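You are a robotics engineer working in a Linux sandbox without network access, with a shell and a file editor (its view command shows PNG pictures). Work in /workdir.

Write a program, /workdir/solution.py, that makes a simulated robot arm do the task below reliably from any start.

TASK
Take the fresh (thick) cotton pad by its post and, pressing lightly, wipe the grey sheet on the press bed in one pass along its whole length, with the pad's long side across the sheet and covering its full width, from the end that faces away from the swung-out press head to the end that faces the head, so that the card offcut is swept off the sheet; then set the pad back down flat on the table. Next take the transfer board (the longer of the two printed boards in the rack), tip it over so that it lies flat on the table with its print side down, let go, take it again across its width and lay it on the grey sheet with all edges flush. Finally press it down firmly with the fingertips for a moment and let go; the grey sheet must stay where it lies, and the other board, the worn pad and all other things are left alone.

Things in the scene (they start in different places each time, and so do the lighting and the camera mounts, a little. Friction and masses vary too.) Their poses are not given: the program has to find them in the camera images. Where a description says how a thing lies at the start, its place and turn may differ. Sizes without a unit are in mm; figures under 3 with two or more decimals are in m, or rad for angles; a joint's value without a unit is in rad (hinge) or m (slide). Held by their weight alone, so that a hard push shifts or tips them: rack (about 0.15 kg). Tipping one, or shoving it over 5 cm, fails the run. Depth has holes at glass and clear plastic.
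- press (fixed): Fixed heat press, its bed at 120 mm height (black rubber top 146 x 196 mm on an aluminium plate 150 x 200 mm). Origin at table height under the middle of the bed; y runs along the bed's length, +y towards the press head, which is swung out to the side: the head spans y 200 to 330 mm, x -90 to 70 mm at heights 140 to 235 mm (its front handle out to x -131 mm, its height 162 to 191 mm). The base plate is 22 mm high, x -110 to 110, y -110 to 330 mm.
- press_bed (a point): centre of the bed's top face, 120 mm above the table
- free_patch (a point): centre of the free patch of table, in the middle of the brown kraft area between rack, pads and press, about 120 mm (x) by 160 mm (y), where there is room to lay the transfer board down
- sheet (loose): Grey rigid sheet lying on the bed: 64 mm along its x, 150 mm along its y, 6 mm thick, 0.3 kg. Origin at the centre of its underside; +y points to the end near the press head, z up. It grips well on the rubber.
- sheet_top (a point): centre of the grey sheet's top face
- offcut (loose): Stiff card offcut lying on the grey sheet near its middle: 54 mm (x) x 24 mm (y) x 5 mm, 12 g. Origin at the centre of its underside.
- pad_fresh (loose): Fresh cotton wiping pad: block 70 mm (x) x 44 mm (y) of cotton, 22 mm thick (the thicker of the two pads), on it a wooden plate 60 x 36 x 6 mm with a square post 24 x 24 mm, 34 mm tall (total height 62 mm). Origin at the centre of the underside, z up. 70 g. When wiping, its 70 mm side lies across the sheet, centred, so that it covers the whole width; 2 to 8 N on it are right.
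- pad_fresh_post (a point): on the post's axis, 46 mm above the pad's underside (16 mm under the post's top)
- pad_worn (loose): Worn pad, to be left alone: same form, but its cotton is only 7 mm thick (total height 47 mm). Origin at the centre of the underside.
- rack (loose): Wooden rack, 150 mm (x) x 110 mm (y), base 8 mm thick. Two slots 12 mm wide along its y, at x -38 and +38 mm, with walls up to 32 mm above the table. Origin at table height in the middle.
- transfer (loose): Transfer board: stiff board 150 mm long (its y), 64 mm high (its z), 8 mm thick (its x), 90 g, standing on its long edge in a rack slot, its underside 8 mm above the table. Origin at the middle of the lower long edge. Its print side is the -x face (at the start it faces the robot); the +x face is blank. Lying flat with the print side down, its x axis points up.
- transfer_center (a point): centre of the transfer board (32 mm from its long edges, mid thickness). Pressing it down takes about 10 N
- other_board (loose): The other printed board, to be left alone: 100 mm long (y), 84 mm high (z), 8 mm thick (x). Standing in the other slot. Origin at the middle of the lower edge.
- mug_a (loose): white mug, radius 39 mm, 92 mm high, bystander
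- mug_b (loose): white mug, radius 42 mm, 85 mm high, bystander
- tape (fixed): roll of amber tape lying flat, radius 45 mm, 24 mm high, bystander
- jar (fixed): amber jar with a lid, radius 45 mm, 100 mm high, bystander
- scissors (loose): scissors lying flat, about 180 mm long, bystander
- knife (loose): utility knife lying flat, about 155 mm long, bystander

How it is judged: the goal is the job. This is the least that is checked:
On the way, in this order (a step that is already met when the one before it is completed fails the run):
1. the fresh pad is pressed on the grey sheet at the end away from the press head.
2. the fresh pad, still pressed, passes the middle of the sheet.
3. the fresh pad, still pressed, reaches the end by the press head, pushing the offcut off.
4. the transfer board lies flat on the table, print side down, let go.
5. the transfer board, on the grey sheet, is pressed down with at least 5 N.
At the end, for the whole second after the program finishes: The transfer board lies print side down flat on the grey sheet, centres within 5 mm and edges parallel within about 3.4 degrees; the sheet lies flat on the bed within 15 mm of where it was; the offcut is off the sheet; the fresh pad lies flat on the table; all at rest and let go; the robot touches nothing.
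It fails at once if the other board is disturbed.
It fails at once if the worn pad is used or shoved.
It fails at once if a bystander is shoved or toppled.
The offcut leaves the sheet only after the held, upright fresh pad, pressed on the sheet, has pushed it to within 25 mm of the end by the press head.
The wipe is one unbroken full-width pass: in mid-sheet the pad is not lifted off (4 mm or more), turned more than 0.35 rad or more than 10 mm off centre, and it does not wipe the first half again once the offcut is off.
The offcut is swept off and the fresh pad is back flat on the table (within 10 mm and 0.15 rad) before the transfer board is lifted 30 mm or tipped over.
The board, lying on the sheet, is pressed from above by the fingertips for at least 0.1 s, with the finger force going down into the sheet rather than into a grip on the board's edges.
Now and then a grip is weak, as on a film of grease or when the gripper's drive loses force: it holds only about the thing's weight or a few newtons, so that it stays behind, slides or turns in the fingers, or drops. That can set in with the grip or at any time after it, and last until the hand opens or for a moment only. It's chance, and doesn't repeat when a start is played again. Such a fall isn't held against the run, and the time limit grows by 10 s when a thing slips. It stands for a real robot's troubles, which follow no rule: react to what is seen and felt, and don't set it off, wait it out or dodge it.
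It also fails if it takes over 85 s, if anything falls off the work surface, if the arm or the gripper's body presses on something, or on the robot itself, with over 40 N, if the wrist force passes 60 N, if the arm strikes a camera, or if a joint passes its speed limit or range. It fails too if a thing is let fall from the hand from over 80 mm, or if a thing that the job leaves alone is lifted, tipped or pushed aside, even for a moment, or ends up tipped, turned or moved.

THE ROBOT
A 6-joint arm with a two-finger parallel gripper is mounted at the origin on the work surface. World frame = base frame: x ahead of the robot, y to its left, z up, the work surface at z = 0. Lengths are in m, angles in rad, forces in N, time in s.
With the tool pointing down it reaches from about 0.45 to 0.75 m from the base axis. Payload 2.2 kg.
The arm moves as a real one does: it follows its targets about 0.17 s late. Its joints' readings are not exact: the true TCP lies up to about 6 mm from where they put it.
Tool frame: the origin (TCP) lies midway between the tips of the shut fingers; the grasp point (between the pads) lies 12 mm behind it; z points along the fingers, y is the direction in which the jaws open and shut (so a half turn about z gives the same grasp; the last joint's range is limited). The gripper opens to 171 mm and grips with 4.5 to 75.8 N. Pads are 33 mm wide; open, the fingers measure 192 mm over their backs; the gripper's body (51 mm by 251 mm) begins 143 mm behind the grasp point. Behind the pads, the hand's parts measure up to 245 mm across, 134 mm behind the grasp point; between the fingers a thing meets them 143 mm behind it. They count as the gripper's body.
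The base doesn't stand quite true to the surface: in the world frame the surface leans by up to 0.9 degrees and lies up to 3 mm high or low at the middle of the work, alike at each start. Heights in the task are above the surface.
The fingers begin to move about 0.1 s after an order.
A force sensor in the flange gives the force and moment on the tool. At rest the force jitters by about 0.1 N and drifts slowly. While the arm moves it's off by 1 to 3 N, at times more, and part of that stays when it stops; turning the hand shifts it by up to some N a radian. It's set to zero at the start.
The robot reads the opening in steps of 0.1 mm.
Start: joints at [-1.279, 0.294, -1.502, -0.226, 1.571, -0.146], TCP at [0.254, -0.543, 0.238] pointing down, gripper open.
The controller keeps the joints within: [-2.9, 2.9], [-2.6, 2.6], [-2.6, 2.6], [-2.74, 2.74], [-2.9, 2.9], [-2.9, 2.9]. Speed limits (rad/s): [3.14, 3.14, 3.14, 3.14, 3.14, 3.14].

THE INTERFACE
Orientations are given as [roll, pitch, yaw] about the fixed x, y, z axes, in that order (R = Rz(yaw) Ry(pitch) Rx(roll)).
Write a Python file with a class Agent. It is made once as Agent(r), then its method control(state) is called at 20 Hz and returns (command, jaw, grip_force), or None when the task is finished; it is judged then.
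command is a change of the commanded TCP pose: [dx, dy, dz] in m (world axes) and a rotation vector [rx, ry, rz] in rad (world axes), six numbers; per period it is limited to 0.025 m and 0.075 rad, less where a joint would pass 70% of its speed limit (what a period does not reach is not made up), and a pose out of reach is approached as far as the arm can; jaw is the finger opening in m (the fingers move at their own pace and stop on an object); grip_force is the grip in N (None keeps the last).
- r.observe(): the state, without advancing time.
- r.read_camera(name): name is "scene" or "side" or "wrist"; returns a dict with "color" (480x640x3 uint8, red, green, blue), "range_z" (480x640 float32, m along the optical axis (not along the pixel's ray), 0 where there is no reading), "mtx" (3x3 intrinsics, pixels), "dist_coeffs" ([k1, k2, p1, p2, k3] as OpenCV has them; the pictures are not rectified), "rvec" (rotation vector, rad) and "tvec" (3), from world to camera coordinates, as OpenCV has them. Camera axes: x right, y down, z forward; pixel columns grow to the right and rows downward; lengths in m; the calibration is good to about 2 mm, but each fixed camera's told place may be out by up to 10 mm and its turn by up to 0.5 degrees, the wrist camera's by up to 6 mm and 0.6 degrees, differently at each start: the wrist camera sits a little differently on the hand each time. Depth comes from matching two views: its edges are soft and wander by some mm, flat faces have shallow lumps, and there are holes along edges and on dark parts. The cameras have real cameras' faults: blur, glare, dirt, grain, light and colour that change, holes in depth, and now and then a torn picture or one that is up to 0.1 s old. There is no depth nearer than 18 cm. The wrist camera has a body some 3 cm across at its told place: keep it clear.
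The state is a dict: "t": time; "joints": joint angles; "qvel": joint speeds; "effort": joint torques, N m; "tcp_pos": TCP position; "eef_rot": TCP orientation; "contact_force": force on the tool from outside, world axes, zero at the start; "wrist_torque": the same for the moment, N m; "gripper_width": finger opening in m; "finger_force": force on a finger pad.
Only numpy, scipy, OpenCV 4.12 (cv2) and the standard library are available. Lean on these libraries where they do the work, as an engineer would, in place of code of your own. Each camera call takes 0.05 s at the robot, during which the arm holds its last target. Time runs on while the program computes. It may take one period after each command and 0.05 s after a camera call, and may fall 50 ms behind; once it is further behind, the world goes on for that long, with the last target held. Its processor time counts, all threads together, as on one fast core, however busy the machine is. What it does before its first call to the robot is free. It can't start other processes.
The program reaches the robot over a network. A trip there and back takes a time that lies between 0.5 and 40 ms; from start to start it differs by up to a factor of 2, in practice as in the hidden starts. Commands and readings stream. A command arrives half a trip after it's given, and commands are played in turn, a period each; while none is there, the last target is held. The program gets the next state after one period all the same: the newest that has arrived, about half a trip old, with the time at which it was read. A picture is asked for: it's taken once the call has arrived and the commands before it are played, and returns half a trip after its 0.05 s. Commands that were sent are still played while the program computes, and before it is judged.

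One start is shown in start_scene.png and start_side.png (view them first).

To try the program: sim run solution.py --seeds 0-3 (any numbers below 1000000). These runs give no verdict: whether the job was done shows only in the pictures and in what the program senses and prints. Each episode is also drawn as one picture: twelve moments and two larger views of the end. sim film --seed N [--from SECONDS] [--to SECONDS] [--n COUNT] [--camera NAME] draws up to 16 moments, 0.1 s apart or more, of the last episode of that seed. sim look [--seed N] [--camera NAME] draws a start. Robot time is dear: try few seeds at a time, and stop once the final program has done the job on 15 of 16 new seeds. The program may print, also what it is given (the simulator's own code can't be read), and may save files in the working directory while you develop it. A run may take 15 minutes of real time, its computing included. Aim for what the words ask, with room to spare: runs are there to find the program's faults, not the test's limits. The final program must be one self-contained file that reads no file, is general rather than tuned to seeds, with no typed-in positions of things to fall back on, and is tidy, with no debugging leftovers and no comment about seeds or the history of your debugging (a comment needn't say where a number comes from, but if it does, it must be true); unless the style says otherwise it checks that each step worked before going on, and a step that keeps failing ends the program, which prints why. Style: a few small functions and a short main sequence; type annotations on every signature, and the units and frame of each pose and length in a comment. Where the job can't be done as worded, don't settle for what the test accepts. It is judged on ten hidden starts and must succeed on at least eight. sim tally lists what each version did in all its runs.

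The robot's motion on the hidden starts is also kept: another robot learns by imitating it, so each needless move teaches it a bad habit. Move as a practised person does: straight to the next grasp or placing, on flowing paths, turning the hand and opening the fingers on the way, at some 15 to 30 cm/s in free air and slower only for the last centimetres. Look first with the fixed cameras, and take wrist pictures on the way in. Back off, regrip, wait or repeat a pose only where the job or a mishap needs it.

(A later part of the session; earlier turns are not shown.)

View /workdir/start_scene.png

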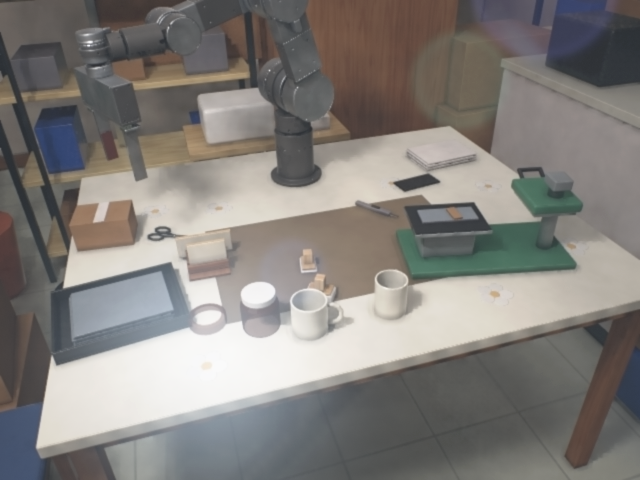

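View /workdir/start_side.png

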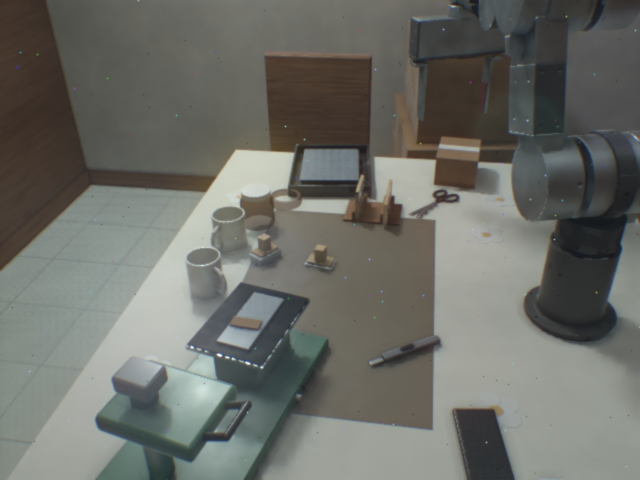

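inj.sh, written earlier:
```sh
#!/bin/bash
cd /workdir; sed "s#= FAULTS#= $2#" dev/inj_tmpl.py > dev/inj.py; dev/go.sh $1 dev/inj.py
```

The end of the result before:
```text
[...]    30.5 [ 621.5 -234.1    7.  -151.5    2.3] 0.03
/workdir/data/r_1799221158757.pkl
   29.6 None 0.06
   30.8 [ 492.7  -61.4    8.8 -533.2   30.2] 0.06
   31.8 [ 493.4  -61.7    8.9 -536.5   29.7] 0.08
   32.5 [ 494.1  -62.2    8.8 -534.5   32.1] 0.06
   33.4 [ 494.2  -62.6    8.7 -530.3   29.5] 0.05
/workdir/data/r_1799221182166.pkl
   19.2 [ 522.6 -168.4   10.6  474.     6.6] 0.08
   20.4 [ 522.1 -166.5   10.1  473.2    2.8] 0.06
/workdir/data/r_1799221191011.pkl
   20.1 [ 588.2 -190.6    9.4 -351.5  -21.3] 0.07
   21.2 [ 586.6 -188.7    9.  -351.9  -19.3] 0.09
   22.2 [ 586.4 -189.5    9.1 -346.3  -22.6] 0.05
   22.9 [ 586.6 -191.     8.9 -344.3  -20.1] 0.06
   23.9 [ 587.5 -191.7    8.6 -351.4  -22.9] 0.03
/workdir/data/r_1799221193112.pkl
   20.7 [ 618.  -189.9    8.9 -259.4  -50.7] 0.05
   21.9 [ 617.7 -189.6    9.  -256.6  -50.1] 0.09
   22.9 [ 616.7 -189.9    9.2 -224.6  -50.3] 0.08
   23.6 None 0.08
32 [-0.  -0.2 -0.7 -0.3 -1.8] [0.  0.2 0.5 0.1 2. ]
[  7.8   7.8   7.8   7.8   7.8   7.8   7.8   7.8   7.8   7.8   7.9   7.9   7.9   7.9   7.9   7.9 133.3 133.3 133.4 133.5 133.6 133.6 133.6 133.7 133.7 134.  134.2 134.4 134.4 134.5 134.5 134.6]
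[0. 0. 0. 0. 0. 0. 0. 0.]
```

```bash
cd /workdir && cat -n solution.py | sed -n 1,430p
```

```bash
cd /workdir && cat -n solution.py | sed -n 430,900p
```

```bash
cd /workdir && cat dev/go.sh dev/inj.sh dev/sum.py; ls dev; sim tally | tail -30
```

```text
     1	"""Wipe the sheet on the press bed, tip the transfer board over, lay it on the sheet and press it.
     2	
     3	Units are m, rad, N and s. Positions are in the base frame unless a comment says otherwise.
     4	A "level" is a height above the table. The "pose" of a thing is [x, y, z, yaw] of the middle of
     5	its top face, yaw being the direction of its x axis. A "hand pose" is [x, y, z, yaw, lean] of the
     6	TCP: the fingers point down, the jaws open across yaw, and lean tilts the wrist towards yaw.
     7	"""
     8	from copy import copy
     9	from functools import partial
    10	from typing import Any, Callable, Generator, Iterator, Optional, Sequence
    11	
    12	import cv2
    13	import numpy as np
    14	from scipy import ndimage, optimize
    15	from scipy.spatial.transform import Rotation
    16	
    17	Array = np.ndarray
    18	Command = tuple[Array, float, float]
    19	Motion = Generator[Command, None, Any]
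    20	Size = tuple[float, float]
    21	
    22	# Sizes along a thing's own x and y, m.
    23	POST, COTTON = (0.024, 0.024), (0.070, 0.044)
    24	BOARD, BOARD_EDGE = (0.064, 0.150), (0.008, 0.150)  # lying (like the sheet) and standing
    25	# Heights above a thing's own underside, m.
    26	POST_TOP, PLATE_TOP, COTTON_TOP, THICKNESS = 0.062, 0.028, 0.022, 0.008
    27	# Levels, m.
    28	BASE_TOP, RACKED_TOP, BED_TOP, SHEET_TOP = 0.022, 0.072, 0.120, 0.126
    29	HOVER = 0.150  # fingertips pass over everything but the press head
    30	
    31	PAD_GRIP = 0.029  # fingertips above the pad's underside, m
    32	END_GRIP = 0.016  # fingertips below the standing board's top edge, m
    33	TIP_ANGLE = 0.55  # lean of the board when its lower edge meets the table, rad
    34	WIPE_FORCE, PRESS_FORCE = 4.3, 11.0  # N
    35	TRIES = 4  # for each step
    36	
    37	PERIOD, LAG = 0.05, 0.2  # s
    38	OPEN, CREEP = 0.171, 0.007  # m, m/s
    39	START = np.array([0.254, -0.543, 0.238, -1.133, 0.0])  # hand pose commanded at the start
    40	FINGERTIP = (0.0155, 0.0, -0.0055)  # midpoint of the fingertips' corners as depth shows them, tool frame, m
    41	X, Y, Z, YAW, LEAN = np.eye(5)  # unit steps of a hand pose
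    42	
    43	# Plan of the table within the arm's reach: corner [x, y] in m, number of cells, cell size in m.
    44	MAP_LOW, MAP_SHAPE, CELL = np.array([0.25, -0.50]), (130, 230), 0.005
    45	
    46	
    47	class Mishap(Exception):
    48	    """A step did not work; it may be tried again."""
    49	
    50	
    51	def wrap(angle: float, period: float) -> float:
    52	    return (angle + period / 2) % period - period / 2
    53	
    54	
    55	def axes(yaw: float) -> Array:
    56	    """Rows: the x and y axes of a thing turned by yaw, in the base frame's xy plane."""
    57	    return np.array([[np.cos(yaw), np.sin(yaw)], [-np.sin(yaw), np.cos(yaw)]])
    58	
    59	
    60	def at(pose: Array, x: float = 0.0, y: float = 0.0, z: float = 0.0, turn: float = 0.0,
    61	       lean: float = 0.0) -> Array:
    62	    """The hand pose at x, y, z (m, in the frame of pose), turned from it by turn (rad)."""
    63	    return np.r_[pose[:2] + np.array([x, y]) @ axes(pose[3]), pose[2] + z, pose[3] + turn, lean]
    64	
    65	
    66	def is_flush(pose: Array, other: Array) -> bool:
    67	    """Whether two poses agree, seen from above, to 3.5 mm and 2 degrees."""
    68	    return np.linalg.norm(pose[:2] - other[:2]) < 0.0035 and abs(pose[3] - other[3]) < 0.035
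    69	
    70	
    71	def attitude(hand_pose: Array) -> Rotation:
    72	    return Rotation.from_euler("xyz", [np.pi, hand_pose[4], hand_pose[3]])
    73	
    74	
    75	def joints(xy: Array, z: float, yaw: float, lean: float) -> Array:
    76	    """Angles (rad) of the first four joints at one or many hand poses (xy: 2 or n x 2, m)."""
    77	    offset, shoulder, upper, fore, wrist, hand = 0.0875, 0.3192, 0.3147, 0.2872, 0.2224, 0.3176  # links, m
    78	    back = np.sin(lean) * axes(yaw)[0]  # level part of the direction from the fingertips to the wrist
    79	    x, y = (xy + hand * back).T
    80	    radius = np.sqrt(np.maximum(x * x + y * y - offset ** 2, 1e-6))
    81	    swing = np.arctan2(y, x) - np.arctan2(offset, radius)
    82	    pitch = np.arctan2(np.cos(lean), -back[0] * np.cos(swing) - back[1] * np.sin(swing))
    83	    out, up = radius - wrist * np.sin(pitch), z + hand * np.cos(lean) - shoulder - wrist * np.cos(pitch)
    84	    bend = np.arccos(np.clip((out ** 2 + up ** 2 - upper ** 2 - fore ** 2) / (2 * upper * fore), -1, 1))
    85	    rise = np.arctan2(out, up) - np.arctan2(fore * np.sin(bend), upper + fore * np.cos(bend))
    86	    return np.array([swing, rise, -bend, pitch - rise - bend])
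    87	
    88	
    89	def reachable(xy: Array, z: float, yaw: float, lean: float) -> Array:
    90	    """Whether the elbow is neither folded up nor stretched out at these hand poses."""
    91	    elbow = joints(xy, z, yaw, lean)[2]
    92	    return (elbow > -2.5) & (elbow < -0.65)
    93	
    94	
    95	# ---------------------------------------------------------------- seeing
    96	
    97	class View:
    98	    """One undistorted picture, with each pixel's place (base frame, m) and level (m)."""
    99	
   100	    def __init__(self, shot: dict, correction: Optional[Array] = None) -> None:
   101	        """correction: 4 x 4 transform from the told camera frame to the true one."""
   102	        self.k = k = shot["mtx"]
   103	        grid, _ = cv2.initUndistortRectifyMap(k, shot["dist_coeffs"], None, k, (640, 480), cv2.CV_32FC2)
   104	        red, green, blue = cv2.split(np.float32(cv2.remap(shot["color"], grid, None, cv2.INTER_LINEAR)))
   105	        self.grey = (red + green + blue) / 3
   106	        self.brown = cv2.blur(red - blue, (3, 3)) / cv2.blur(red + blue + 1, (3, 3))
   107	        depth = cv2.remap(shot["range_z"], grid, None, cv2.INTER_NEAREST)
   108	        depth[depth == 0] = np.nan
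   109	        told = np.vstack([np.c_[cv2.Rodrigues(shot["rvec"])[0], shot["tvec"]], [0, 0, 0, 1]])
   110	        self.to_camera = told if correction is None else correction @ told
   111	        u = np.float32((np.arange(640) - k[0, 2]) / k[0, 0])
   112	        v = np.float32((np.arange(480) - k[1, 2]) / k[1, 1])[:, None]
   113	        self.points = cv2.transform(cv2.merge([depth * u, depth * v, depth]),
   114	                                    np.linalg.inv(self.to_camera)[:3])
   115	        self.stand_on(fit_table(self.points[::6, ::6].reshape(-1, 3)))
   116	
   117	    def stand_on(self, plane: Array) -> "View":
   118	        """Count levels from the plane [a, b, c]: z = a x + b y + c in the base frame, m."""
   119	        self.table = plane
   120	        self.level = cv2.transform(self.points, np.insert(-plane, 2, 1.0)[None])
   121	        return self
   122	
   123	    def floor(self, xy: Array) -> float:
   124	        """The z (m) of level zero under a point."""
   125	        return self.table @ np.r_[xy[:2], 1]
   126	
   127	    def plan(self, image: Array, level: float, pose: Array, shape: Sequence[int], cell: float) -> Array:
   128	        """The image as seen from above on a level: centred on pose, rows along its x, cell in m."""
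   129	        step = axes(pose[3])[::-1].T * cell
   130	        xy = np.vstack([np.c_[step, pose[:2] - step @ (np.array(shape[::-1]) - 1) / 2], [0, 0, 1]])
   131	        to_base = np.insert(xy, 2, self.table @ xy + level * xy[2], axis=0)
   132	        return cv2.warpPerspective(image, self.k @ self.to_camera[:3] @ to_base, tuple(shape[::-1]),
   133	                                   flags=cv2.INTER_LINEAR | cv2.WARP_INVERSE_MAP)
   134	
   135	    def flush_with(self, level: float, below: float, above: float) -> Array:
   136	        """Evidence per pixel: 1 on the level, -1 well below it, 0 if hidden by something higher."""
   137	        drop = level - self.level
   138	        return np.where(drop > -above, np.clip(1.5 - 1.5 * drop / below, -1, 1), 0).astype(np.float32)
   139	
   140	    def count(self, low: float, high: float) -> Array:
   141	        """Number of pixels between two levels in each cell of the table plan."""
   142	        cells = (self.points[(self.level > low) & (self.level < high)][:, :2] - MAP_LOW) / CELL
   143	        return cv2.calcHist([np.float32(cells)[:, None]], [0, 1], None, MAP_SHAPE,
   144	                            [0, MAP_SHAPE[0], 0, MAP_SHAPE[1]])
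   145	
   146	    def counts(self) -> Array:
   147	        """Table plans of bare table, of things on it, of the racked board's height and of taller things."""
   148	        bands = ((-0.004, 0.004), (0.005, 0.131), (0.055, RACKED_TOP + 0.004), (RACKED_TOP + 0.009, 0.11))
   149	        return np.array([self.count(*band) for band in bands])
   150	
   151	
   152	def fit_table(points: Array) -> Array:
   153	    """The table's plane [a, b, c], z = a x + b y + c, from points (n x 3, base frame, m)."""
   154	    points = points[np.abs(points[:, 2]) < 0.03]
   155	    if len(points) < 100:
   156	        raise Mishap("the table is not in the picture")
   157	    basis, z = np.c_[points[:, :2], np.ones(len(points))], points[:, 2]
   158	    plane = np.array([0, 0, np.percentile(z, 30)])
   159	    for band in (0.008, 0.005, 0.003, 0.002):
   160	        near = np.abs(z - basis @ plane) < band
   161	        plane = np.linalg.lstsq(basis[near], z[near], rcond=None)[0]
   162	    return plane
   163	
   164	
   165	def match(view: View, evidence: Array, level: float, size: Size, near: Array, reach: float,
   166	          turns: Array, cell: float, band: float) -> tuple[float, Array]:
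   167	    """Score and pose of the rectangle with the most evidence just inside and least just outside."""
   168	    inner = 2 * np.round(np.array(size) / cell / 2).astype(int)
   169	    rim, span = round(band / cell), round(reach / cell)
   170	    core, n = min(rim, inner.min() // 2), 2 * span + 1
   171	    best = (-np.inf, near)
   172	    for yaw in near[3] + turns:
   173	        total = cv2.integral(view.plan(evidence, level, np.r_[near[:3], yaw], inner + 2 * (rim + span), cell))
   174	        score = np.zeros((n, n))
   175	        for weight, grow in ((2, 0), (-1, rim), (-1, -core)):
   176	            a, (b, c) = rim - grow, inner + rim + grow
   177	            score += weight * (total[b:b + n, c:c + n] - total[a:a + n, c:c + n]
   178	                               - total[b:b + n, a:a + n] + total[a:a + n, a:a + n])
   179	        score = cv2.GaussianBlur(score, (5, 5), 0.8) / (np.prod(inner + 2 * rim) - np.prod(inner - 2 * core))
   180	        peak = np.unravel_index(score.argmax(), score.shape)
   181	        if score[peak] > best[0]:
   182	            xy = near[:2] + (np.array(peak) - span) * cell @ axes(yaw)
   183	            best = score[peak], np.r_[xy, view.floor(xy) + level, yaw]
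   184	    return best
   185	
   186	
   187	def find(view: View, evidence: Array, level: float, size: Size, near: Array, reach: float,
   188	         turn: float) -> tuple[float, Array]:
   189	    """Score (at most 1) and pose of a rectangle within reach (m) and turn (rad) of the pose near."""
   190	    step = 0.007 / max(size)
   191	    n = np.ceil(turn / step)
   192	    score, pose = match(view, evidence, level, size, near, reach, step * np.arange(-n, n + 1), 0.002, 0.006)
   193	    fine = step * np.linspace(-0.75, 0.75, 11)
   194	    return score, match(view, evidence, level, size, pose, 0.004, fine, 0.0005, 0.003)[1]
   195	
   196	
   197	def sharpen(view: View, image: Array, level: float, pose: Array) -> Array:
   198	    """Pose of the sheet or lying board fitted to its bright-to-dark edges; NaN pixels are left out."""
   199	    cell, rim, piece = 0.0005, 10, 8  # m; cells searched each side of an edge; cells averaged along it
   200	    plan = view.plan(image, level, pose, np.round(np.array(BOARD) / cell).astype(int) + 2 * rim, cell)
   201	    rows = []  # for each piece of edge: its shift per [x, y, yaw, growth], its shift seen (m), its contrast
   202	    for turns, (nx, ny) in enumerate(((-1, 0), (0, 1), (1, 0), (0, -1))):
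   203	        strip = np.rot90(plan, turns)[:2 * rim, rim + 4:-rim - 4]
   204	        for i in range(0, strip.shape[1] - piece + 1, piece):
   205	            slope = np.diff(strip[:, i:i + piece].mean(1))
   206	            weight = np.maximum(slope - slope.max() / 2, 0)
   207	            if weight.sum() > 0:
   208	                along = (i + (piece - strip.shape[1]) / 2) * cell
   209	                shift = cell * (rim - 1 - weight @ np.arange(len(slope)) / weight.sum())
   210	                rows.append([nx, ny, along, 1, shift, slope.max()])
   211	    rows = np.reshape(rows, (-1, 6))
   212	    if len(rows) < 20:
   213	        return pose
   214	    rows = rows[rows[:, 5] > 0.4 * np.median(rows[:, 5])]
   215	
   216	    def misfit(change: Array) -> Array:
   217	        return np.r_[rows[:, :4] @ change - rows[:, 4], 0.05 * change[:2]]
   218	
   219	    x, y, turn, _ = optimize.least_squares(misfit, np.zeros(4), loss="soft_l1", f_scale=0.0003, gtol=1e-12).x
   220	    return at(pose, x, y, turn=turn)[:4]
   221	
   222	
   223	def find_pad(view: View, near: Array, reach: float = 0.3,
   224	             supports: Sequence[float] = (0.0, SHEET_TOP, BED_TOP, BASE_TOP)) -> Optional[Array]:
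   225	    """Pose of the fresh pad, at the top of its post, standing on one of the levels in supports."""
   226	    for support in supports:
   227	        top, cotton = support + POST_TOP, support + COTTON_TOP
   228	        score, post = find(view, view.flush_with(top, 0.007, 0.007), top, POST, near, reach, np.pi / 4)
   229	        check, block = find(view, view.flush_with(cotton, 0.011, 0.012), cotton, COTTON, post, 0.006, np.pi / 2)
   230	        face = view.plan(view.level, top, post, (14, 14), 0.001)
   231	        if score > 0.45 and check > 0.42 and np.isfinite(face).sum() > 30 and np.nanstd(face) < 0.0012:
   232	            return np.r_[(post[:2] + block[:2]) / 2, post[2], block[3]]
   233	    return None
   234	
   235	
   236	def find_sheet(view: View, near: Array, reach: float, turn: float, use_depth: bool) -> Array:
   237	    """Pose of the grey sheet: brighter and higher than the bed, and less brown than the offcut."""
   238	    grey, brown = (view.plan(image, SHEET_TOP, near, (60, 90), 0.002) for image in (view.grey, view.brown))
   239	    hidden = cv2.dilate(np.float32(view.level > SHEET_TOP + 0.012), np.ones((9, 9))) * use_depth
   240	    shown = (grey > 0) & (view.plan(hidden, SHEET_TOP, near, (60, 90), 0.002) == 0)
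   241	    if shown.mean() < 0.2:
   242	        raise Mishap("the press bed is hidden")
   243	    dark, bright = np.percentile(grey[shown], [25, 80])
   244	    own = np.percentile(brown[shown & (grey >= (dark + bright) / 2)], 30)
   245	    image = (view.grey - dark) / (bright - dark + 1e-3) * np.clip(1.5 - (view.brown - own) / 0.15, 0, 1)
   246	    evidence = np.clip(2 * image - 1, -1, 1)
   247	    if use_depth:
   248	        evidence = (2 * evidence + view.flush_with(SHEET_TOP, 0.0045, 0.008)) / 3
   249	    score, pose = find(view, np.float32(evidence * (1 - hidden)), SHEET_TOP, BOARD, near, reach, turn)
   250	    if score < 0.15:
   251	        raise Mishap("the grey sheet is not to be seen")
   252	    return sharpen(view, np.float32(np.where(hidden, np.nan, image)), SHEET_TOP, pose)
   253	
   254	
   255	def find_press(view: View) -> Array:
   256	    """Rough pose of the bed, its y axis pointing at the head."""
   257	    centres = []
   258	    for low, high in ((BED_TOP - 0.01, BED_TOP + 0.015), (0.15, 0.24)):
   259	        labels, n = ndimage.label(ndimage.binary_opening(view.count(low, high) > 0, np.ones((4, 4))))
   260	        if n == 0:
   261	            raise Mishap("the press is not to be seen")
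   262	        largest = labels == 1 + np.bincount(labels.ravel())[1:].argmax()
   263	        centres.append(MAP_LOW + CELL * (np.array(ndimage.center_of_mass(largest)) + 0.5))
   264	    dx, dy = centres[1] - centres[0]
   265	    return np.r_[centres[0], BED_TOP, np.arctan2(-dx, dy)]
   266	
   267	
   268	def offcut_tint(view: View, sheet: Array) -> Array:
   269	    """How much browner than the rest the sheet is, per mm from its end away from the head."""
   270	    tint = cv2.blur(view.plan(view.brown, SHEET_TOP, sheet, (54, 150), 0.001), (3, 15))
   271	    return (tint - np.median(tint)).max(0)
   272	
   273	
   274	def guess_pads(views: Sequence[View]) -> list[Array]:
   275	    """Rough poses of small lone things as high as a pad, the likeliest first."""
   276	    score = np.zeros(MAP_SHAPE)
   277	    for view in views:
   278	        low, tall = np.minimum(view.count(0.028, 0.06), 4), np.minimum(view.count(0.066, 0.25), 4)
   279	        blob = ndimage.gaussian_filter(low, 2.5) - 2 * ndimage.gaussian_filter(low, 8)
   280	        score += np.maximum(blob - 4 * ndimage.gaussian_filter(tall, 5), 0)
   281	    peaks = np.argwhere((score == ndimage.maximum_filter(score, 15)) & (score > 0.2))
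   282	    places = MAP_LOW + CELL * (peaks[np.argsort(-score[tuple(peaks.T)])] + 0.5)
   283	    return [np.r_[xy, 0.0, 0.0] for xy in places[reachable(places, HOVER, 0.0, 0.0)]]
   284	
   285	
   286	def find_standing(counts: Array) -> Optional[Array]:
   287	    """Rough pose of the standing transfer board: the longest thin thing of just its height."""
   288	    _, _, edge, taller = counts > 2
   289	    labels, n = ndimage.label(edge & ~ndimage.binary_dilation(taller, np.ones((5, 5))), np.ones((3, 3)))
   290	    best = (0.04, None)
   291	    for label in range(1, n + 1):
   292	        centre, (a, b), angle = cv2.minAreaRect(np.float32(MAP_LOW + CELL * (np.argwhere(labels == label) + 0.5)))
   293	        if best[0] < max(a, b) < 0.18 and min(a, b) < 0.03:
   294	            best = max(a, b), np.r_[centre, RACKED_TOP, wrap(np.radians(angle + 90 * (a > b)), np.pi)]
   295	    return best[1]
   296	
   297	
   298	def measure_standing(view: View) -> Optional[Array]:
   299	    """Pose of the standing board's top edge, if its whole length is in the picture."""
   300	    rough = find_standing(view.counts())
   301	    if rough is None:
   302	        return None
   303	    solid = cv2.morphologyEx(view.level, cv2.MORPH_GRADIENT, np.ones((3, 3))) < 0.012
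   304	    points = view.points[solid & (view.level > 0.056) & (view.level < RACKED_TOP + 0.004)]
   305	    local = (points[:, :2] - rough[:2]) @ axes(rough[3]).T
   306	    points = points[(np.abs(local[:, 0]) < 0.018) & (np.abs(local[:, 1]) < 0.11)]
   307	    if len(points) < 100:
   308	        return None
   309	    dx, dy, x, y = cv2.fitLine(points[:, :2], cv2.DIST_HUBER, 0.003, 1e-4, 1e-4).ravel()
   310	    yaw = wrap(np.arctan2(-dx, dy), np.pi)
   311	    across, along = axes(yaw) @ (points[:, :2] - (x, y)).T
   312	    ends = np.percentile(along, [0.5, 99.5])
   313	    if abs(np.ptp(ends) - BOARD[1]) > 0.008:
   314	        return None
   315	    top = np.percentile(points[:, 2], 90)
   316	    return at(np.array([x, y, top, yaw]), np.median(across[points[:, 2] > top - 0.002]), ends.mean())[:4]
   317	
   318	
   319	def smooth_faces(view: View) -> Iterator[Array]:
   320	    """Points (n x 3, base frame, m) of each large smooth face above the table."""
   321	    level = cv2.medianBlur(np.nan_to_num(view.level), 5)
   322	    smooth = (cv2.morphologyEx(level, cv2.MORPH_GRADIENT, np.ones((5, 5))) < 0.003) & (level > 0.004)
   323	    _, labels, stats, _ = cv2.connectedComponentsWithStats(np.uint8(smooth & np.isfinite(view.level)))
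   324	    for label in 1 + np.flatnonzero(stats[1:, cv2.CC_STAT_AREA] > 2000):
   325	        yield view.points[labels == label][::7]
   326	
   327	
   328	def find_lying(view: View, near: Array, reach: float, turn: float) -> Optional[Array]:
   329	    """Pose of the lying transfer board, followed by its slope along its y (rad); it must be blank side up."""
   330	    for points in smooth_faces(view):
   331	        centre = points.mean(0)
   332	        level = centre[2] - view.floor(centre)
   333	        if np.linalg.norm(centre[:2] - near[:2]) > reach or abs(level - SHEET_TOP) < 0.003:
   334	            continue
   335	        face = copy(view).stand_on(np.linalg.lstsq(np.c_[points[:, :2], np.ones(len(points))], points[:, 2])[0])
   336	        score, pose = find(face, face.flush_with(0.0, 0.006, 0.005), 0.0, BOARD, np.r_[centre, near[3]], 0.03, turn)
   337	        if score > 0.4:
   338	            grey = face.plan(face.grey, 0.0, pose, (25, 65), 0.002)
   339	            if np.mean(grey < 0.5 * np.percentile(grey, 80)) > 0.15 and level < SHEET_TOP:
   340	                raise Mishap("the board lies with its print side up")
   341	            pose = sharpen(face, face.grey, 0.0, pose)
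   342	            return np.r_[pose, np.arctan((face.table - view.table)[:2] @ axes(pose[3])[1])]
   343	    return None
   344	
   345	
   346	def fingertip(points: Array, side: int) -> Array:
   347	    """An open finger's tip corner on its pad's face and the camera's side; tool frame, m; NaN if unseen."""
   348	    x, y, _ = points[(points[:, 1] * side > 0.06) & (np.abs(points[:, 2] + 0.034) < 0.016)].T
   349	    if len(x) < 200:
   350	        return np.full(3, np.nan)
   351	    front = np.percentile(x, 95)
   352	    face = np.median(y[x < front - 0.006])
   353	    front = np.median(x[((y - face) * side > 0.002) & (x > front - 0.004)])
   354	    z = points[(np.abs(points[:, 1] - face) < 0.001) & (np.abs(points[:, 0] - front + 0.016) < 0.011), 2]
   355	    return np.array([front, face, np.percentile(z, 99) if len(z) else np.nan])
   356	
   357	
   358	def calibrate_wrist(shots: Sequence[dict], state: dict) -> tuple[Array, Array]:
   359	    """From where the wrist camera sees the open fingers of the resting hand, two 4 x 4 transforms:
   360	    told camera frame to true camera frame, and true camera frame to tool frame."""
   361	    tool = np.eye(4)
   362	    tool[:3] = np.c_[Rotation.from_euler("xyz", state["eef_rot"]).as_matrix(), state["tcp_pos"]]
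   363	    tips = []
   364	    for view in map(View, shots):
   365	        points = cv2.transform(view.points, np.linalg.inv(tool)[:3]).reshape(-1, 3)
   366	        tips.append([fingertip(points[points[:, 2] < 0.015], side) for side in (-1, 1)])
   367	    left, right = np.nanmedian(tips, axis=0)
   368	    shift = (left + right) / 2 - FINGERTIP
   369	    if not np.linalg.norm(shift) < 0.015:
   370	        raise Mishap("the wrist camera does not show the fingers")
   371	    error = np.eye(4)  # from the true tool frame to the one the camera tells
   372	    error[:3] = np.c_[Rotation.from_euler("z", np.arctan2(left[0] - right[0], right[1] - left[1])).as_matrix(), shift]
   373	    from_tool = view.to_camera @ tool
   374	    return from_tool @ error @ np.linalg.inv(from_tool), np.linalg.inv(from_tool @ error)
   375	
   376	
   377	def pad_in_hand(view: View, mount: Array) -> tuple[float, float]:
   378	    """Middle of the held pad's underside along the tool's x and z, m, from the plate ahead of the fingers."""
   379	    x, y, z = cv2.transform(view.points, (mount @ view.to_camera)[:3]).reshape(-1, 3).T
   380	    ahead = (x > 0.018) & (x < 0.05) & (np.abs(y) < 0.012) & (np.abs(z - 0.014) < 0.02)
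   381	    x, z = x[ahead], z[ahead]
   382	    if len(x) < 50:
   383	        return 0.0, PAD_GRIP
   384	    plate = np.percentile(z, 25)
   385	    return np.clip(np.percentile(x[z < plate + 0.003], 98) - 0.029, -0.008, 0.008), plate + PLATE_TOP
   386	
   387	
   388	def board_in_hand(view: View, mount: Array) -> tuple[float, float]:
   389	    """Middle of the held board's underside along the tool's x and z, m."""
   390	    to_tool = mount @ view.to_camera
   391	    x, y, z = cv2.split(cv2.transform(view.points, to_tool[:3]))
   392	    face = (np.abs(x) < 0.03) & (np.abs(y) < 0.02) & (np.abs(z) < 0.015)
   393	    if face.sum() < 200:
   394	        return 0.0, 0.002
   395	    level, to_base = np.median(view.level[face]), np.linalg.inv(to_tool)
   396	    tcp = np.r_[to_base[:3, 3], np.arctan2(to_base[1, 0], to_base[0, 0]) - np.pi / 2]
   397	    rough = find(view, view.flush_with(level, 0.008, 0.006), level, BOARD, tcp, 0.05, 0.0)[1]
   398	    pose = sharpen(view, view.grey, level, rough)
   399	    return axes(tcp[3])[1] @ (pose - tcp)[:2], np.median(z[face]) + THICKNESS
   400	
   401	
   402	def choose_patch(free: Array, board: Array, sheet: Array, lean: float) -> Array:
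   403	    """Pose for the tipped board with room for it and the fingers; lean: the hand's at touchdown."""
   404	    room = ndimage.distance_transform_edt(np.pad(free, 1))[1:-1, 1:-1]
   405	    xy = MAP_LOW + CELL * (np.argwhere(room * CELL > 0.045) + 0.5)
   406	    # Discs [x, y, radius] (m, frame of the lying board) that cover the board and the fingers.
   407	    discs = [(x, y * side, r) for side in (-1, 1) for x, y, r in
   408	             ((-0.015, 0.058, 0.025), (0.025, 0.058, 0.025), (-0.018, 0.08, 0.025), (0.005, 0.08, 0.025))]
   409	    discs += [(-0.04, 0.0, 0.025), (0.04, 0.0, 0.025)]
   410	    best = (-np.inf, None)
   411	    for yaw in np.arange(-0.7, 0.71, 0.1):
   412	        gap = np.min([ndimage.map_coordinates(room, ((xy + np.array([x, y]) @ axes(yaw) - MAP_LOW) / CELL - 0.5).T,
   413	                                              order=1) * CELL - r for x, y, r in discs], axis=0)
   414	        way = np.linalg.norm(xy - board[:2], axis=1) + np.linalg.norm(xy - sheet[:2], axis=1)
   415	        swing, _, elbow, _ = joints(xy, 0.0, yaw, 0.0)
   416	        merit = (np.minimum(gap, 0.032) - 0.05 * way - 0.05 * np.maximum(-2.3 - elbow, 0)
   417	                 - 0.006 * (abs(yaw - board[3]) + abs(yaw - sheet[3])))
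   418	        good = (gap > 0.003) & (yaw - swing < 1.1) & ((xy - sheet[:2]) @ axes(sheet[3])[1] < 0)
   419	        good &= reachable(xy, 0.045, yaw, lean) & reachable(xy, HOVER, yaw, lean)
   420	        good &= reachable(xy - 0.02 * axes(yaw)[0], 0.0, yaw, 0.0) & reachable(xy, HOVER + 0.02, yaw, 0.0)
   421	        if good.any() and merit[good].max() > best[0]:
   422	            best = merit[good].max(), np.r_[xy[good][merit[good].argmax()], 0.0, yaw]
   423	    if best[1] is None:
   424	        raise Mishap("there is no room to lay the board down")
   425	    return best[1]
   426	
   427	
   428	def choose_grip(free: Array, board: Array) -> float:
   429	    """Where along the lying board (its y, m) both fingers have room to come down."""
   430	    for y in (0.0, 0.02, -0.02, 0.04, -0.04):
```

```text
   430	    for y in (0.0, 0.02, -0.02, 0.04, -0.04):
   431	        tips = np.array([(x, y + dy) for x in (-0.058, -0.045, 0.045, 0.058) for dy in (-0.02, 0.0, 0.02)])
   432	        cells = (board[:2] + tips @ axes(board[3]) - MAP_LOW) / CELL - 0.5
   433	        if ndimage.map_coordinates(free, cells.T, order=0).all():
   434	            return y
   435	    raise Mishap("there is no room for the fingers beside the board")
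   436	
   437	
   438	# ---------------------------------------------------------------- moving
   439	
   440	class Hand:
   441	    """Moves the TCP by smooth strokes that add up, so that one flows into the next."""
   442	
   443	    def __init__(self) -> None:
   444	        self.state: dict = {}
   445	        self.sent, self.goal = START.copy(), START.copy()  # hand poses: commanded, and where strokes end
   446	        self.strokes: list[tuple[Array, float, float]] = []  # change of hand pose, begin and end in s
   447	        self.clock = 0.0  # s
   448	        self.jaw, self.grip = OPEN, 20.0  # m, N
   449	        self.held: Optional[float] = None  # width of the thing in the fingers, m
   450	        self.weak = False  # the grip has lost force since the fingers closed
   451	        self.forces = [0.0]  # upward force on the hand, N, one reading a period
   452	
   453	    def aim(self, clock: float) -> Array:
   454	        """The hand pose that the strokes add up to at a time (s) on their clock."""
   455	        return self.goal - sum(change * (1 + np.cos(np.pi * (clock - begin) / (end - begin))) / 2
   456	                               for change, begin, end in self.strokes if clock < end)
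   457	
   458	    def tick(self, pace: float = 1.0) -> Motion:
   459	        """Play one period of the strokes at a pace, slower if the joints could not follow."""
   460	        ahead = self.aim(self.clock + PERIOD)
   461	        swing = joints(ahead[:2], *ahead[2:]) - joints(self.sent[:2], *self.sent[2:])
   462	        step = ahead - self.sent
   463	        self.clock += pace * PERIOD / max(1.0, np.abs(np.r_[swing, swing[0] - step[3]]).max() / 0.09,
   464	                                          np.linalg.norm(step[3:]) / 0.07, np.linalg.norm(step[:3]) / 0.02)
   465	        before, self.sent = self.sent, self.aim(self.clock)
   466	        turn = attitude(self.sent) * attitude(before).inv()
   467	        yield np.r_[self.sent[:3] - before[:3], turn.as_rotvec()], self.jaw, self.grip
   468	        self.feel()
   469	
   470	    def feel(self) -> None:
   471	        """Notice a bump or a lost thing, and squeeze harder when the grip weakens."""
   472	        self.forces.append(self.state["contact_force"][2])
   473	        if self.forces[-1] > 25 > self.forces[-2]:
   474	            raise Mishap("the hand bumped into something")
   475	        if self.held and self.state["gripper_width"] < self.held - 0.005:
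   476	            self.held = None
   477	            raise Mishap("it slipped out of the fingers")
   478	        if self.held and not self.weak and self.state["finger_force"] < 0.6 * self.grip:
   479	            self.weak, self.grip = True, 2.5 * self.grip
   480	
   481	    def wait(self, seconds: float) -> Motion:
   482	        end = self.clock + seconds - PERIOD / 2
   483	        while self.clock < end:
   484	            yield from self.tick()
   485	
   486	    def start(self, change: Array, seconds: Optional[float] = None) -> float:
   487	        """Begin a stroke (a change of hand pose) and return its duration in s."""
   488	        seconds = seconds or max(np.linalg.norm(change[:3]) / 0.22 + 0.25, np.linalg.norm(change[3:]) / 0.92)
   489	        self.goal = self.goal + change
   490	        self.strokes.append((change, self.clock, self.clock + seconds))
   491	        return seconds
   492	
   493	    def move(self, change: Array, lead: float = 0.0, seconds: Optional[float] = None) -> Motion:
   494	        """Make a stroke, handing on to the next one lead (s) before all strokes have ended."""
   495	        self.start(change, seconds)
   496	        yield from self.wait(max(end for _, _, end in self.strokes) - self.clock - lead)
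   497	
   498	    def travel(self, target: Array, settle: float = 0.5) -> Motion:
   499	        """Go to a hand pose; return settle (s) after beginning to sink from it, steady enough for a picture."""
   500	        yield from self.move(target - self.goal, lead=0.3)
   501	        self.start(-0.012 * Z, 0.95)
   502	        yield from self.wait(settle)
   503	
   504	    def rise(self, z: float, lead: float) -> Motion:
   505	        """Go straight up to z (m), unless already as high."""
   506	        if z > self.goal[2]:
   507	            yield from self.move((z - self.goal[2]) * Z, lead)
   508	
   509	    def descend(self, target: Array, lead: float = 0.0) -> Motion:
   510	        """Line up with a hand pose early on the way down to it."""
   511	        change = target - self.goal
   512	        aside = self.start(change - change[2] * Z)
   513	        yield from self.wait(aside - 0.4)
   514	        yield from self.move(change[2] * Z, lead, abs(change[2]) / 0.17 + 0.3)
   515	
   516	    def touch(self) -> Motion:
   517	        """Creep down, steering against sideways drift, until something is felt; return the free reading, N."""
   518	        spot = self.goal[:2].copy()
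   519	        for i in range(round(0.015 / CREEP / PERIOD)):
   520	            zero, tcp = float(np.median(self.forces[-9:-2])), self.state["tcp_pos"]
   521	            if self.forces[-1] - zero > 1.9:
   522	                self.goal[2] = tcp[2] - 0.0008
   523	                return zero
   524	            if i * PERIOD >= LAG:
   525	                self.goal[:2] += 0.5 * (spot + 1.5 * np.clip(spot - tcp[:2], -0.001, 0.001) - self.goal[:2])
   526	            self.goal[2] -= CREEP * PERIOD
   527	            yield from self.tick()
   528	        raise Mishap("nothing was felt where a surface should be")
   529	
   530	    def bear(self, zero: float, force: float, least: float, seconds: float) -> Motion:
   531	        """Press down with force over the free reading zero; time and strokes run only above least (all N)."""
   532	        end, excess = self.clock + seconds, 0.0
   533	        for _ in range(round((seconds + 4) / PERIOD)):
   534	            felt = self.forces[-1] - zero
   535	            last, excess = excess, np.clip(felt - force, -8, 8)
   536	            self.goal[2] += 2e-4 * (excess - last) + 8e-4 * excess * PERIOD
   537	            yield from self.tick(pace=float(felt > least))
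   538	            if self.clock >= end:
   539	                return
   540	        raise Mishap("the pressing force was not reached")
   541	
   542	    def grasp(self, width: float, force: float) -> Motion:
   543	        """Close on a thing of the given width (m) with force (N)."""
   544	        self.jaw, self.grip, self.weak = 0.0, force, False
   545	        for _ in range(30):
   546	            yield from self.tick()
   547	            if self.state["gripper_width"] < width - 0.005:
   548	                break
   549	            if self.state["gripper_width"] < width + 0.002 and self.state["finger_force"] > 0.3 * force:
   550	                self.held = width
   551	                return
   552	        raise Mishap("the fingers did not close on it")
   553	
   554	    def release(self, opening: float) -> Motion:
   555	        """Open towards opening (m) until the fingers are clear of the held thing."""
   556	        clear = self.state["gripper_width"] + 0.006
   557	        self.held, self.jaw = None, opening
   558	        for _ in range(20):
   559	            yield from self.tick()
   560	            if self.state["gripper_width"] > clear:
   561	                return
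   562	        raise Mishap("the fingers did not open")
   563	
   564	    def pick_up(self, width: float, force: float, z: float, lead: float) -> Motion:
   565	        """Grasp and lift to z (m); if the grip gives as the thing leaves its place, grip again."""
   566	        low = self.goal.copy()
   567	        for _ in range(3):
   568	            yield from self.grasp(width, force)
   569	            end = self.clock + self.start((z - low[2]) * Z)
   570	            while self.sent[2] < low[2] + 0.03 and not self.weak:
   571	                yield from self.tick()
   572	            if not self.weak:
   573	                return (yield from self.wait(end - lead - self.clock))
   574	            self.halt()
   575	            self.start(low - self.goal, 0.25)
   576	            yield from self.release(width + 0.02)
   577	            yield from self.wait(0.25)
   578	        raise Mishap("the grip keeps giving")
   579	
   580	    def halt(self) -> None:
   581	        self.strokes, self.goal = [], self.sent.copy()
   582	
   583	    def back_off(self) -> Motion:
   584	        """Stop, open the fingers a little unless they hold something, and rise clear."""
   585	        self.halt()
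   586	        if not self.held:
   587	            self.jaw = min(max(self.jaw, self.state["gripper_width"] + 0.03), OPEN)
   588	        yield from self.rise(max(HOVER, min(self.goal[2] + 0.05, 0.23)), lead=0.1)
   589	
   590	
   591	# ---------------------------------------------------------------- the job
   592	
   593	class Agent:
   594	    def __init__(self, r: Any) -> None:
   595	        self.r, self.hand = r, Hand()
   596	        self.seen = np.zeros((4, *MAP_SHAPE))  # sum of the wrist pictures' table plans
   597	        self.pad: Optional[Array] = None  # pose of the fresh pad, last known
   598	        self.home: Optional[Array] = None  # its pose at the start
   599	        self.board: Optional[Array] = None  # pose of the transfer board, last known
   600	        self.wiped, self.standing, self.retry = False, True, False
   601	        self.script = self.main()
   602	
   603	    def control(self, state: dict) -> Optional[Command]:
   604	        self.hand.state = state
   605	        return next(self.script, None)
   606	
   607	    def main(self) -> Iterator[Command]:
   608	        for step in (self.survey, self.wipe_sheet, self.tip_board, self.lay_board, self.press_board):
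   609	            for attempt in range(TRIES):
   610	                self.retry = attempt > 0
   611	                try:
   612	                    if self.retry and step != self.survey:
   613	                        yield from self.hand.back_off()
   614	                    yield from step()
   615	                    break
   616	                except Mishap as mishap:
   617	                    print(f"{self.hand.state['t']:.1f} s, {step.__name__}: {mishap}")
   618	            else:
   619	                print(f"Giving up: {step.__name__} failed {TRIES} times.")
   620	                return
   621	
   622	    def survey(self) -> Motion:
   623	        """Find the sheet, the offcut and the likely pads with the fixed cameras; calibrate the wrist's."""
   624	        yield from self.hand.tick()
   625	        side, scene = View(self.r.read_camera("side")), View(self.r.read_camera("scene"))
   626	        shots = [self.r.read_camera("wrist") for _ in range(3)]
   627	        self.correction, self.mount = calibrate_wrist(shots, self.hand.state)
   628	        self.sheet = self.sheet_from_side = find_sheet(side, find_press(side), 0.04, 0.45, use_depth=False)
   629	        tint = offcut_tint(side, self.sheet)[15:-15]
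   630	        self.tint = tint.max()
   631	        self.offcut_from = 0.001 * np.argmax(tint > self.tint / 2) - 0.060  # along the sheet's y, m
   632	        self.guesses = [at(guess, z=HOVER) for guess in guess_pads([side, scene])[:3]]
   633	        self.guesses.append(at(self.sheet, y=-0.3, z=0.1))
   634	
   635	    def look(self) -> View:
   636	        """Take a wrist picture and add it to the table plans."""
   637	        view = View(self.r.read_camera("wrist"), self.correction)
   638	        self.seen += view.counts()
   639	        return view
   640	
   641	    def free_table(self) -> Array:
   642	        """Plan of the table that has been seen bare, less the place where the fresh pad now stands."""
   643	        free = np.uint8(self.seen[0] > 2 * self.seen[1])
   644	        return cv2.circle(free, np.int32((self.pad[:2] - MAP_LOW) / CELL)[::-1], round(0.042 / CELL), 0, -1)
   645	
   646	    def search(self, name: str, places: Sequence[Array], spot: Callable[[View, Array], Optional[Array]]) -> Motion:
   647	        """Head for each hand pose in turn, looking on the way, until spot returns a pose."""
   648	        self.hand.jaw = OPEN
   649	        for place in places:
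   650	            seconds = self.hand.start(place - self.hand.goal)
   651	            for share in (0.45, 0.25, 0.4) if seconds > 1 else (1.2,):
   652	                yield from self.hand.wait(share * seconds)
   653	                pose = spot(self.look(), place[:4])
   654	                if pose is not None:
   655	                    return pose
   656	        raise Mishap(f"{name} is not to be seen")
   657	
   658	    def way_back(self, last_known: Array) -> list[Array]:
   659	        """Hand poses from which to look for a thing that was lost on the way from last_known."""
   660	        here = self.hand.goal.copy()
   661	        above = np.r_[(here[:2] + last_known[:2]) / 2, 0.25, here[3], 0.0]
   662	        return [here, above, above - np.copysign(np.pi / 2, here[3]) * YAW]
   663	
   664	    def take_pad(self) -> Motion:
   665	        """Pick the fresh pad up by its post, the jaws opening along the pad's short side."""
   666	        hand = self.hand
   667	        yaw = self.sheet[3] + wrap(self.pad[3] - self.sheet[3], np.pi)
   668	        hover = np.r_[self.pad[:2], max(HOVER, self.pad[2] + 0.06), yaw, 0.0]
   669	        hand.jaw = 0.07
   670	        yield from hand.rise(hover[2], lead=0.1)
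   671	        yield from hand.travel(hover)
   672	        pad = find_pad(self.look(), self.pad, 0.04)
   673	        if pad is None:
   674	            raise Mishap("the fresh pad is not where it was seen")
   675	        self.pad = np.r_[pad[:3], yaw + wrap(pad[3] - yaw, np.pi)]
   676	        self.home = self.pad if self.home is None else self.home
   677	        hand.jaw = 0.05
   678	        yield from hand.descend(at(self.pad, z=PAD_GRIP - POST_TOP))
   679	        yield from hand.pick_up(POST[1], 15.0, SHEET_TOP + PAD_GRIP + 0.042, lead=0.45 if pad[2] < 0.1 else 0.1)
   680	
   681	    def sweep(self) -> Motion:
   682	        """Carry the pad to the sheet's end away from the head and wipe to the other end."""
   683	        hand = self.hand
   684	        first = np.clip(self.offcut_from - COTTON[1] / 2 - 0.006, -0.074, -0.058)  # along the sheet's y, m
   685	        yield from hand.travel(np.r_[at(self.sheet, y=first - 0.015)[:2], hand.goal[2], self.sheet[3], 0.0])
   686	        view = self.look()
   687	        self.sheet = find_sheet(view, self.sheet, 0.035, 0.1, use_depth=True)
   688	        aside, below = pad_in_hand(view, self.mount)
   689	        yield from hand.descend(at(self.sheet, -aside, first, below + 0.0015))
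   690	        zero = yield from hand.touch()
   691	        yield from hand.bear(zero, WIPE_FORCE, 2.0, 0.2)
   692	        stroke = (at(self.sheet, -aside, 0.064) - hand.goal) * (X + Y)
   693	        stroke[2] = view.table[:2] @ stroke[:2]
   694	        yield from hand.bear(zero, WIPE_FORCE, 2.0, hand.start(stroke, 1.8) + LAG)
   695	        self.wiped, self.pad = True, hand.goal[:4].copy()
   696	        yield from hand.move(0.045 * Z, lead=0.15)
   697	
   698	    def check_swept(self) -> None:
   699	        tints = (offcut_tint(View(self.r.read_camera("side")), self.sheet_from_side) for _ in range(2))
   700	        if all(tint[:-8].max() > 0.6 * self.tint for tint in tints):
   701	            self.wiped = False
   702	            raise Mishap("the offcut is still on the sheet")
   703	
   704	    def wipe_sheet(self) -> Motion:
   705	        """Take the fresh pad, wipe the sheet and put the pad back where it stood."""
   706	        hand = self.hand
   707	        if not hand.held:
   708	            if self.pad is None:
   709	                self.pad = yield from self.search("the fresh pad", self.guesses, partial(find_pad, supports=[0.0]))
   710	            else:
   711	                self.pad = yield from self.search("the upright fresh pad", self.way_back(self.pad), find_pad)
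   712	            if self.wiped and self.pad[2] < POST_TOP + BASE_TOP / 2:
   713	                return self.check_swept()
   714	            yield from self.take_pad()
   715	        yield from hand.rise(SHEET_TOP + PAD_GRIP + 0.035, lead=0.1)
   716	        if not self.wiped:
   717	            yield from self.sweep()
   718	        yield from hand.move((at(self.home) - hand.goal) * (1 - Z), lead=0.45)
   719	        _, below = pad_in_hand(self.look(), self.mount)
   720	        yield from hand.descend(at(self.home, z=below + 0.001 - POST_TOP))
   721	        yield from hand.touch()
   722	        yield from hand.tick()
   723	        self.check_swept()
   724	        yield from hand.release(0.06)
   725	        self.pad = self.home
   726	        yield from hand.rise(HOVER, lead=0.35)
   727	
   728	    def spot_board(self, view: View, near: Array) -> Optional[Array]:
   729	        """Pose of the transfer board, lying or standing, if in view."""
   730	        lying = find_lying(view, near, 0.35, np.pi / 2)
   731	        self.standing = lying is None
   732	        if self.standing:
   733	            return measure_standing(view)
   734	        middle = min(self.sheet[3], np.arctan2(lying[1], lying[0]) - 0.6)  # of the yaws the last joint can serve
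   735	        return np.r_[lying[:3], middle + wrap(lying[3] - middle, np.pi)]
   736	
   737	    def take_standing(self) -> Motion:
   738	        """Lift the standing board by its ends, the hand leaning outwards, and choose where to tip it."""
   739	        hand, board = self.hand, self.board
   740	        lean = next((a for a in np.arange(0.5, 0, -0.05) if reachable(board[:2], HOVER, board[3], a)), 0.0)
   741	        hand.jaw = OPEN
   742	        yield from hand.travel(np.r_[board[:2], HOVER, board[3], lean])
   743	        view = self.look()
   744	        board = measure_standing(view)
   745	        if board is None:
   746	            raise Mishap("the transfer board is not where it was seen")
   747	        self.board, self.free = board, self.free_table()
   748	        self.patch = choose_patch(self.free, board, self.sheet, lean - TIP_ANGLE)
   749	        self.patch[2] = view.floor(self.patch)
   750	        yield from hand.descend(at(board, z=-END_GRIP, lean=lean))
   751	        yield from hand.pick_up(BOARD[1], 20.0, HOVER + 0.005, lead=0.2)
   752	
   753	    def tip_over(self) -> Motion:
   754	        """Lean the held board, set its lower edge down and let it pivot flat between loosened fingers."""
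   755	        hand, patch = self.hand, self.patch
   756	        arm = BOARD[0] - END_GRIP  # from the board's lower edge to the fingertips, m
   757	        touchdown = at(patch, x=0.041 - arm * np.sin(TIP_ANGLE), z=0.002 + arm * np.cos(TIP_ANGLE),
   758	                       lean=hand.goal[4] - TIP_ANGLE)
   759	        yield from hand.move((touchdown - hand.goal) * (1 - Z), lead=0.35)
   760	        yield from hand.descend(touchdown, lead=0.5)
   761	        hand.grip = 7.0
   762	        yield from hand.wait(0.35)
   763	        arc = at(patch, x=-0.02, z=0.003) - hand.goal
   764	        hand.start(arc * (X + Y), 0.8)
   765	        yield from hand.move(arc * (Z + LEAN), seconds=1.2)
   766	        yield from hand.release(OPEN)
   767	        self.board, self.standing = patch, False
   768	
   769	    def reach_board(self) -> Motion:
   770	        """End over the lying board with the jaws across it, finding it again after a mishap; return its level, m."""
   771	        hand = self.hand
   772	        if self.retry or self.board is None:
   773	            places = self.way_back(START if self.board is None else self.board)
   774	            self.board = yield from self.search("the transfer board", places, self.spot_board)
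   775	        if self.standing:
   776	            yield from self.take_standing()
   777	            yield from self.tip_over()
   778	        hover = np.r_[self.board[:2], max(HOVER, self.board[2] + 0.06), self.board[3] + np.pi / 2, 0.0]
   779	        yield from hand.rise(hover[2], lead=0.45)
   780	        hand.jaw = 0.092
   781	        yield from hand.travel(hover)
   782	        view = self.look()
   783	        board = find_lying(view, self.board, 0.06, 0.3)
   784	        if board is None:
   785	            raise Mishap("the transfer board does not lie where it should")
   786	        self.board = board
   787	        return board[2] - view.floor(board)
   788	
   789	    def take_lying(self) -> Motion:
   790	        """Lift the lying board across its width; return where along it (its y, m) it is held."""
   791	        board, on_press = self.board, self.board[2] > BED_TOP / 2
   792	        y = 0.0 if on_press else choose_grip(self.free, board)
   793	        z = 0.0003 - THICKNESS + y * np.tan(board[4])
   794	        yield from self.hand.descend(at(board, y=y, z=z, turn=np.pi / 2, lean=-board[4]))
   795	        yield from self.hand.pick_up(BOARD[0], 25.0, self.sheet[2] + 0.045, lead=0.1 if on_press else 0.35)
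   796	        return y
   797	
   798	    def put_lying(self, view: View, place: Array) -> Motion:
   799	        """Lay the held board, as the view shows it in the fingers, on the pose place and let go."""
   800	        ahead, below = board_in_hand(view, self.mount)
   801	        yield from self.hand.descend(at(place, y=-ahead, z=below + 0.0018, turn=np.pi / 2))
   802	        yield from self.hand.touch()
   803	        yield from self.hand.release(0.08)
   804	        self.board = place
   805	
   806	    def tip_board(self) -> Motion:
   807	        """Get the transfer board to lie flat on the table, print side down."""
   808	        if not self.retry:
   809	            self.board = find_standing(self.seen)
   810	        if (yield from self.reach_board()) > THICKNESS + 0.0025:
   811	            yield from self.take_lying()
   812	            yield from self.hand.travel(at(self.patch, z=HOVER, turn=np.pi / 2))
   813	            yield from self.put_lying(self.look(), self.patch)
   814	            raise Mishap("the board lay on something and had to be moved")
   815	
   816	    def lay_board(self) -> Motion:
   817	        """Take the lying board across its width and lay it flush on the sheet."""
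   818	        hand = self.hand
   819	        if self.retry and not hand.held:
   820	            yield from self.reach_board()
   821	        held_at = 0.0 if hand.held else (yield from self.take_lying())
   822	        yield from hand.travel(at(self.sheet, y=held_at - 0.07, z=0.04, turn=np.pi / 2), settle=0.6)
   823	        for _ in range(2):  # a second picture if the sheet is not where it was
   824	            view, before = self.look(), self.sheet
   825	            self.sheet = find_sheet(view, before, 0.015, 0.08, use_depth=True)
   826	            if is_flush(self.sheet, before):
   827	                break
   828	        yield from self.put_lying(view, self.sheet)
   829	        yield from hand.move(0.02 * Z)
   830	        board = find_lying(self.look(), self.sheet, 0.05, 0.15)
   831	        if board is None or not is_flush(board, self.sheet):
   832	            raise Mishap("the board is not flush with the sheet")
   833	        self.board = board
   834	
   835	    def press_board(self) -> Motion:
   836	        """Press the middle of the board with the fingertips and withdraw."""
   837	        hand = self.hand
   838	        hand.jaw = 0.025
   839	        yield from hand.wait(0.1)
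   840	        yield from hand.descend(at(self.board, z=0.0015, turn=np.pi / 2))
   841	        zero = yield from hand.touch()
   842	        yield from hand.bear(zero, PRESS_FORCE, 0.8 * PRESS_FORCE, 0.45)
   843	        yield from hand.move(0.07 * Z)
   844	        yield from hand.wait(LAG)
```

```text
#!/bin/bash
cd /workdir; cat solution.py dev/tail.py $2 > dev/recorded.py; sim run dev/recorded.py --seeds $1 | tee dev/last.txt | grep -v -e 'drawn' -e printed: | sed 's/peaks (.*limit)://'; grep -o 'r_[0-9]*' dev/last.txt | xargs > dev/names
#!/bin/bash
cd /workdir; sed "s#= FAULTS#= $2#" dev/inj_tmpl.py > dev/inj.py; dev/go.sh $1 dev/inj.py
import sys;sys.path.insert(0,'/workdir')
from solution import *
import pickle,itertools
np.set_printoptions(precision=1,suppress=True,linewidth=250)
def rel(a,b): return np.r_[axes(b[3])@(a[:2]-b[:2]),wrap(a[3]-b[3],np.pi)]*1000
for n in sys.argv[1:]:
  d=pickle.load(open('/workdir/data/%s.pkl'%n,'rb'));L=d['log']
  N=lambda k:[x[2] for x in d['notes'] if x[1]==k and x[2] is not None]
  try:
    F=np.array([l[0]['contact_force'][2] for l in L]);Zm=np.array([l[0]['tcp_pos'][2] for l in L])*1000
    o={}
    for w,g in itertools.groupby(range(len(L)),lambda i:L[i][4]):
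        g=list(g);b=g[-1]
        if w.endswith('touch'): z=np.median(F[b-8:b-1]);o[w]=(len(g)*.05,Zm[b+1],(F[b:b+6]-z).max())
        if w.endswith('sweep/bear'): wf=F[g][4:]-z
        if w=='press_board/bear': pf=F[g]-z
    tip=[i for i,l in enumerate(L) if 'tip_over' in l[4] and l[3]<8]
    sh,ly=N('find_sheet'),N('find_lying')
    weak=[(round(l[0]['t'],1),l[4]) for l,p in zip(L[1:],L) if (l[3]>2.4*p[3] and p[2]==0) or ('pick_up/release' in l[4] and l[4]!=p[4])]
    print(n,'rack rough',rel(N('find_standing')[0],N('measure_standing')[0]).round(),'patch',N('choose_patch')[0][[0,1,3]].round(2).tolist(),'landed',rel(ly[0],N('choose_patch')[-1]),'tipF %.1f'%F[tip].max(),'maxF %.1f'%F.max())
    print('      wipe %.1f..%.1f'%(wf.min(),wf.max()),'press %.1f'%pf.max(),'dz %.1f'%(o['press_board/touch'][1]-ly[-1][2]*1000),'touch',[(round(v[0],2),round(float(v[2]),1)) for v in o.values()],'s2-s1',rel(sh[-1],sh[-2]),'FLUSH',rel(ly[-1],sh[-1]),'elbow %.2f'%min(l[0]['joints'][2] for l in L),weak[:2],'looks',sum('search' in s[4] for s in d['shots']))
  except Exception as e: print(n,'incomplete',repr(e))
crop.py
flush.py
forces.py
go.sh
ik.py
inj.py
inj.sh
inj_tmpl.py
kin.py
last.txt
names
namesA
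perc.py
probe0.py
probe1.py
probe2.py
recorded.py
shots.py
show.py
sum.py
t1.py
t10.py
t11.py
t2.py
t3.py
t5.py
t6.py
t7.py
t8.py
t9.py
tail.py
v1.py
v2.py
v3.py
v4.py
v5.py
viz.py
version 1, dev/probe0.py: 8 runs, on seeds 0-7; peak wrist force 0 N, highest fall 0 mm, largest shift of a thing to be left alone 0 mm
version 2, dev/probe1.py: 2 runs, on seeds 0-1; peak wrist force 2 N, highest fall 0 mm, largest shift of a thing to be left alone 0 mm
version 3, dev/probe2.py: 8 runs, on seeds 0-7; peak wrist force 4 N, highest fall 0 mm, largest shift of a thing to be left alone 0 mm
version 4, dev/recorded.py: 1 runs, on seeds 0; peak wrist force 30 N, highest fall 0 mm, largest shift of a thing to be left alone 2 mm
version 5, dev/recorded.py: 2 runs, on seeds 0-1; peak wrist force 23 N, highest fall 0 mm, largest shift of a thing to be left alone 2 mm
version 6, dev/recorded.py: 8 runs, on seeds 0-7; peak wrist force 11 N, highest fall 54 mm, largest shift of a thing to be left alone 3 mm
version 7, dev/recorded.py: 8 runs, on seeds 6-13; peak wrist force 11 N, highest fall 48 mm, largest shift of a thing to be left alone 3 mm
version 8, dev/recorded.py: 8 runs, on seeds 14-21; peak wrist force 11 N, highest fall 45 mm, largest shift of a thing to be left alone 2 mm
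version 9, dev/recorded.py: 4 runs, on seeds 30-33; peak wrist force 62 N, highest fall 86 mm, largest shift of a thing to be left alone 14 mm
version 10, dev/recorded.py: 3 runs, on seeds 34-36; peak wrist force 53 N, highest fall 171 mm, largest shift of a thing to be left alone 2 mm
version 11, dev/recorded.py: 3 runs, on seeds 37-39; peak wrist force 12 N, highest fall 89 mm, largest shift of a thing to be left alone 2 mm
The program as it stands hasn't run.
```

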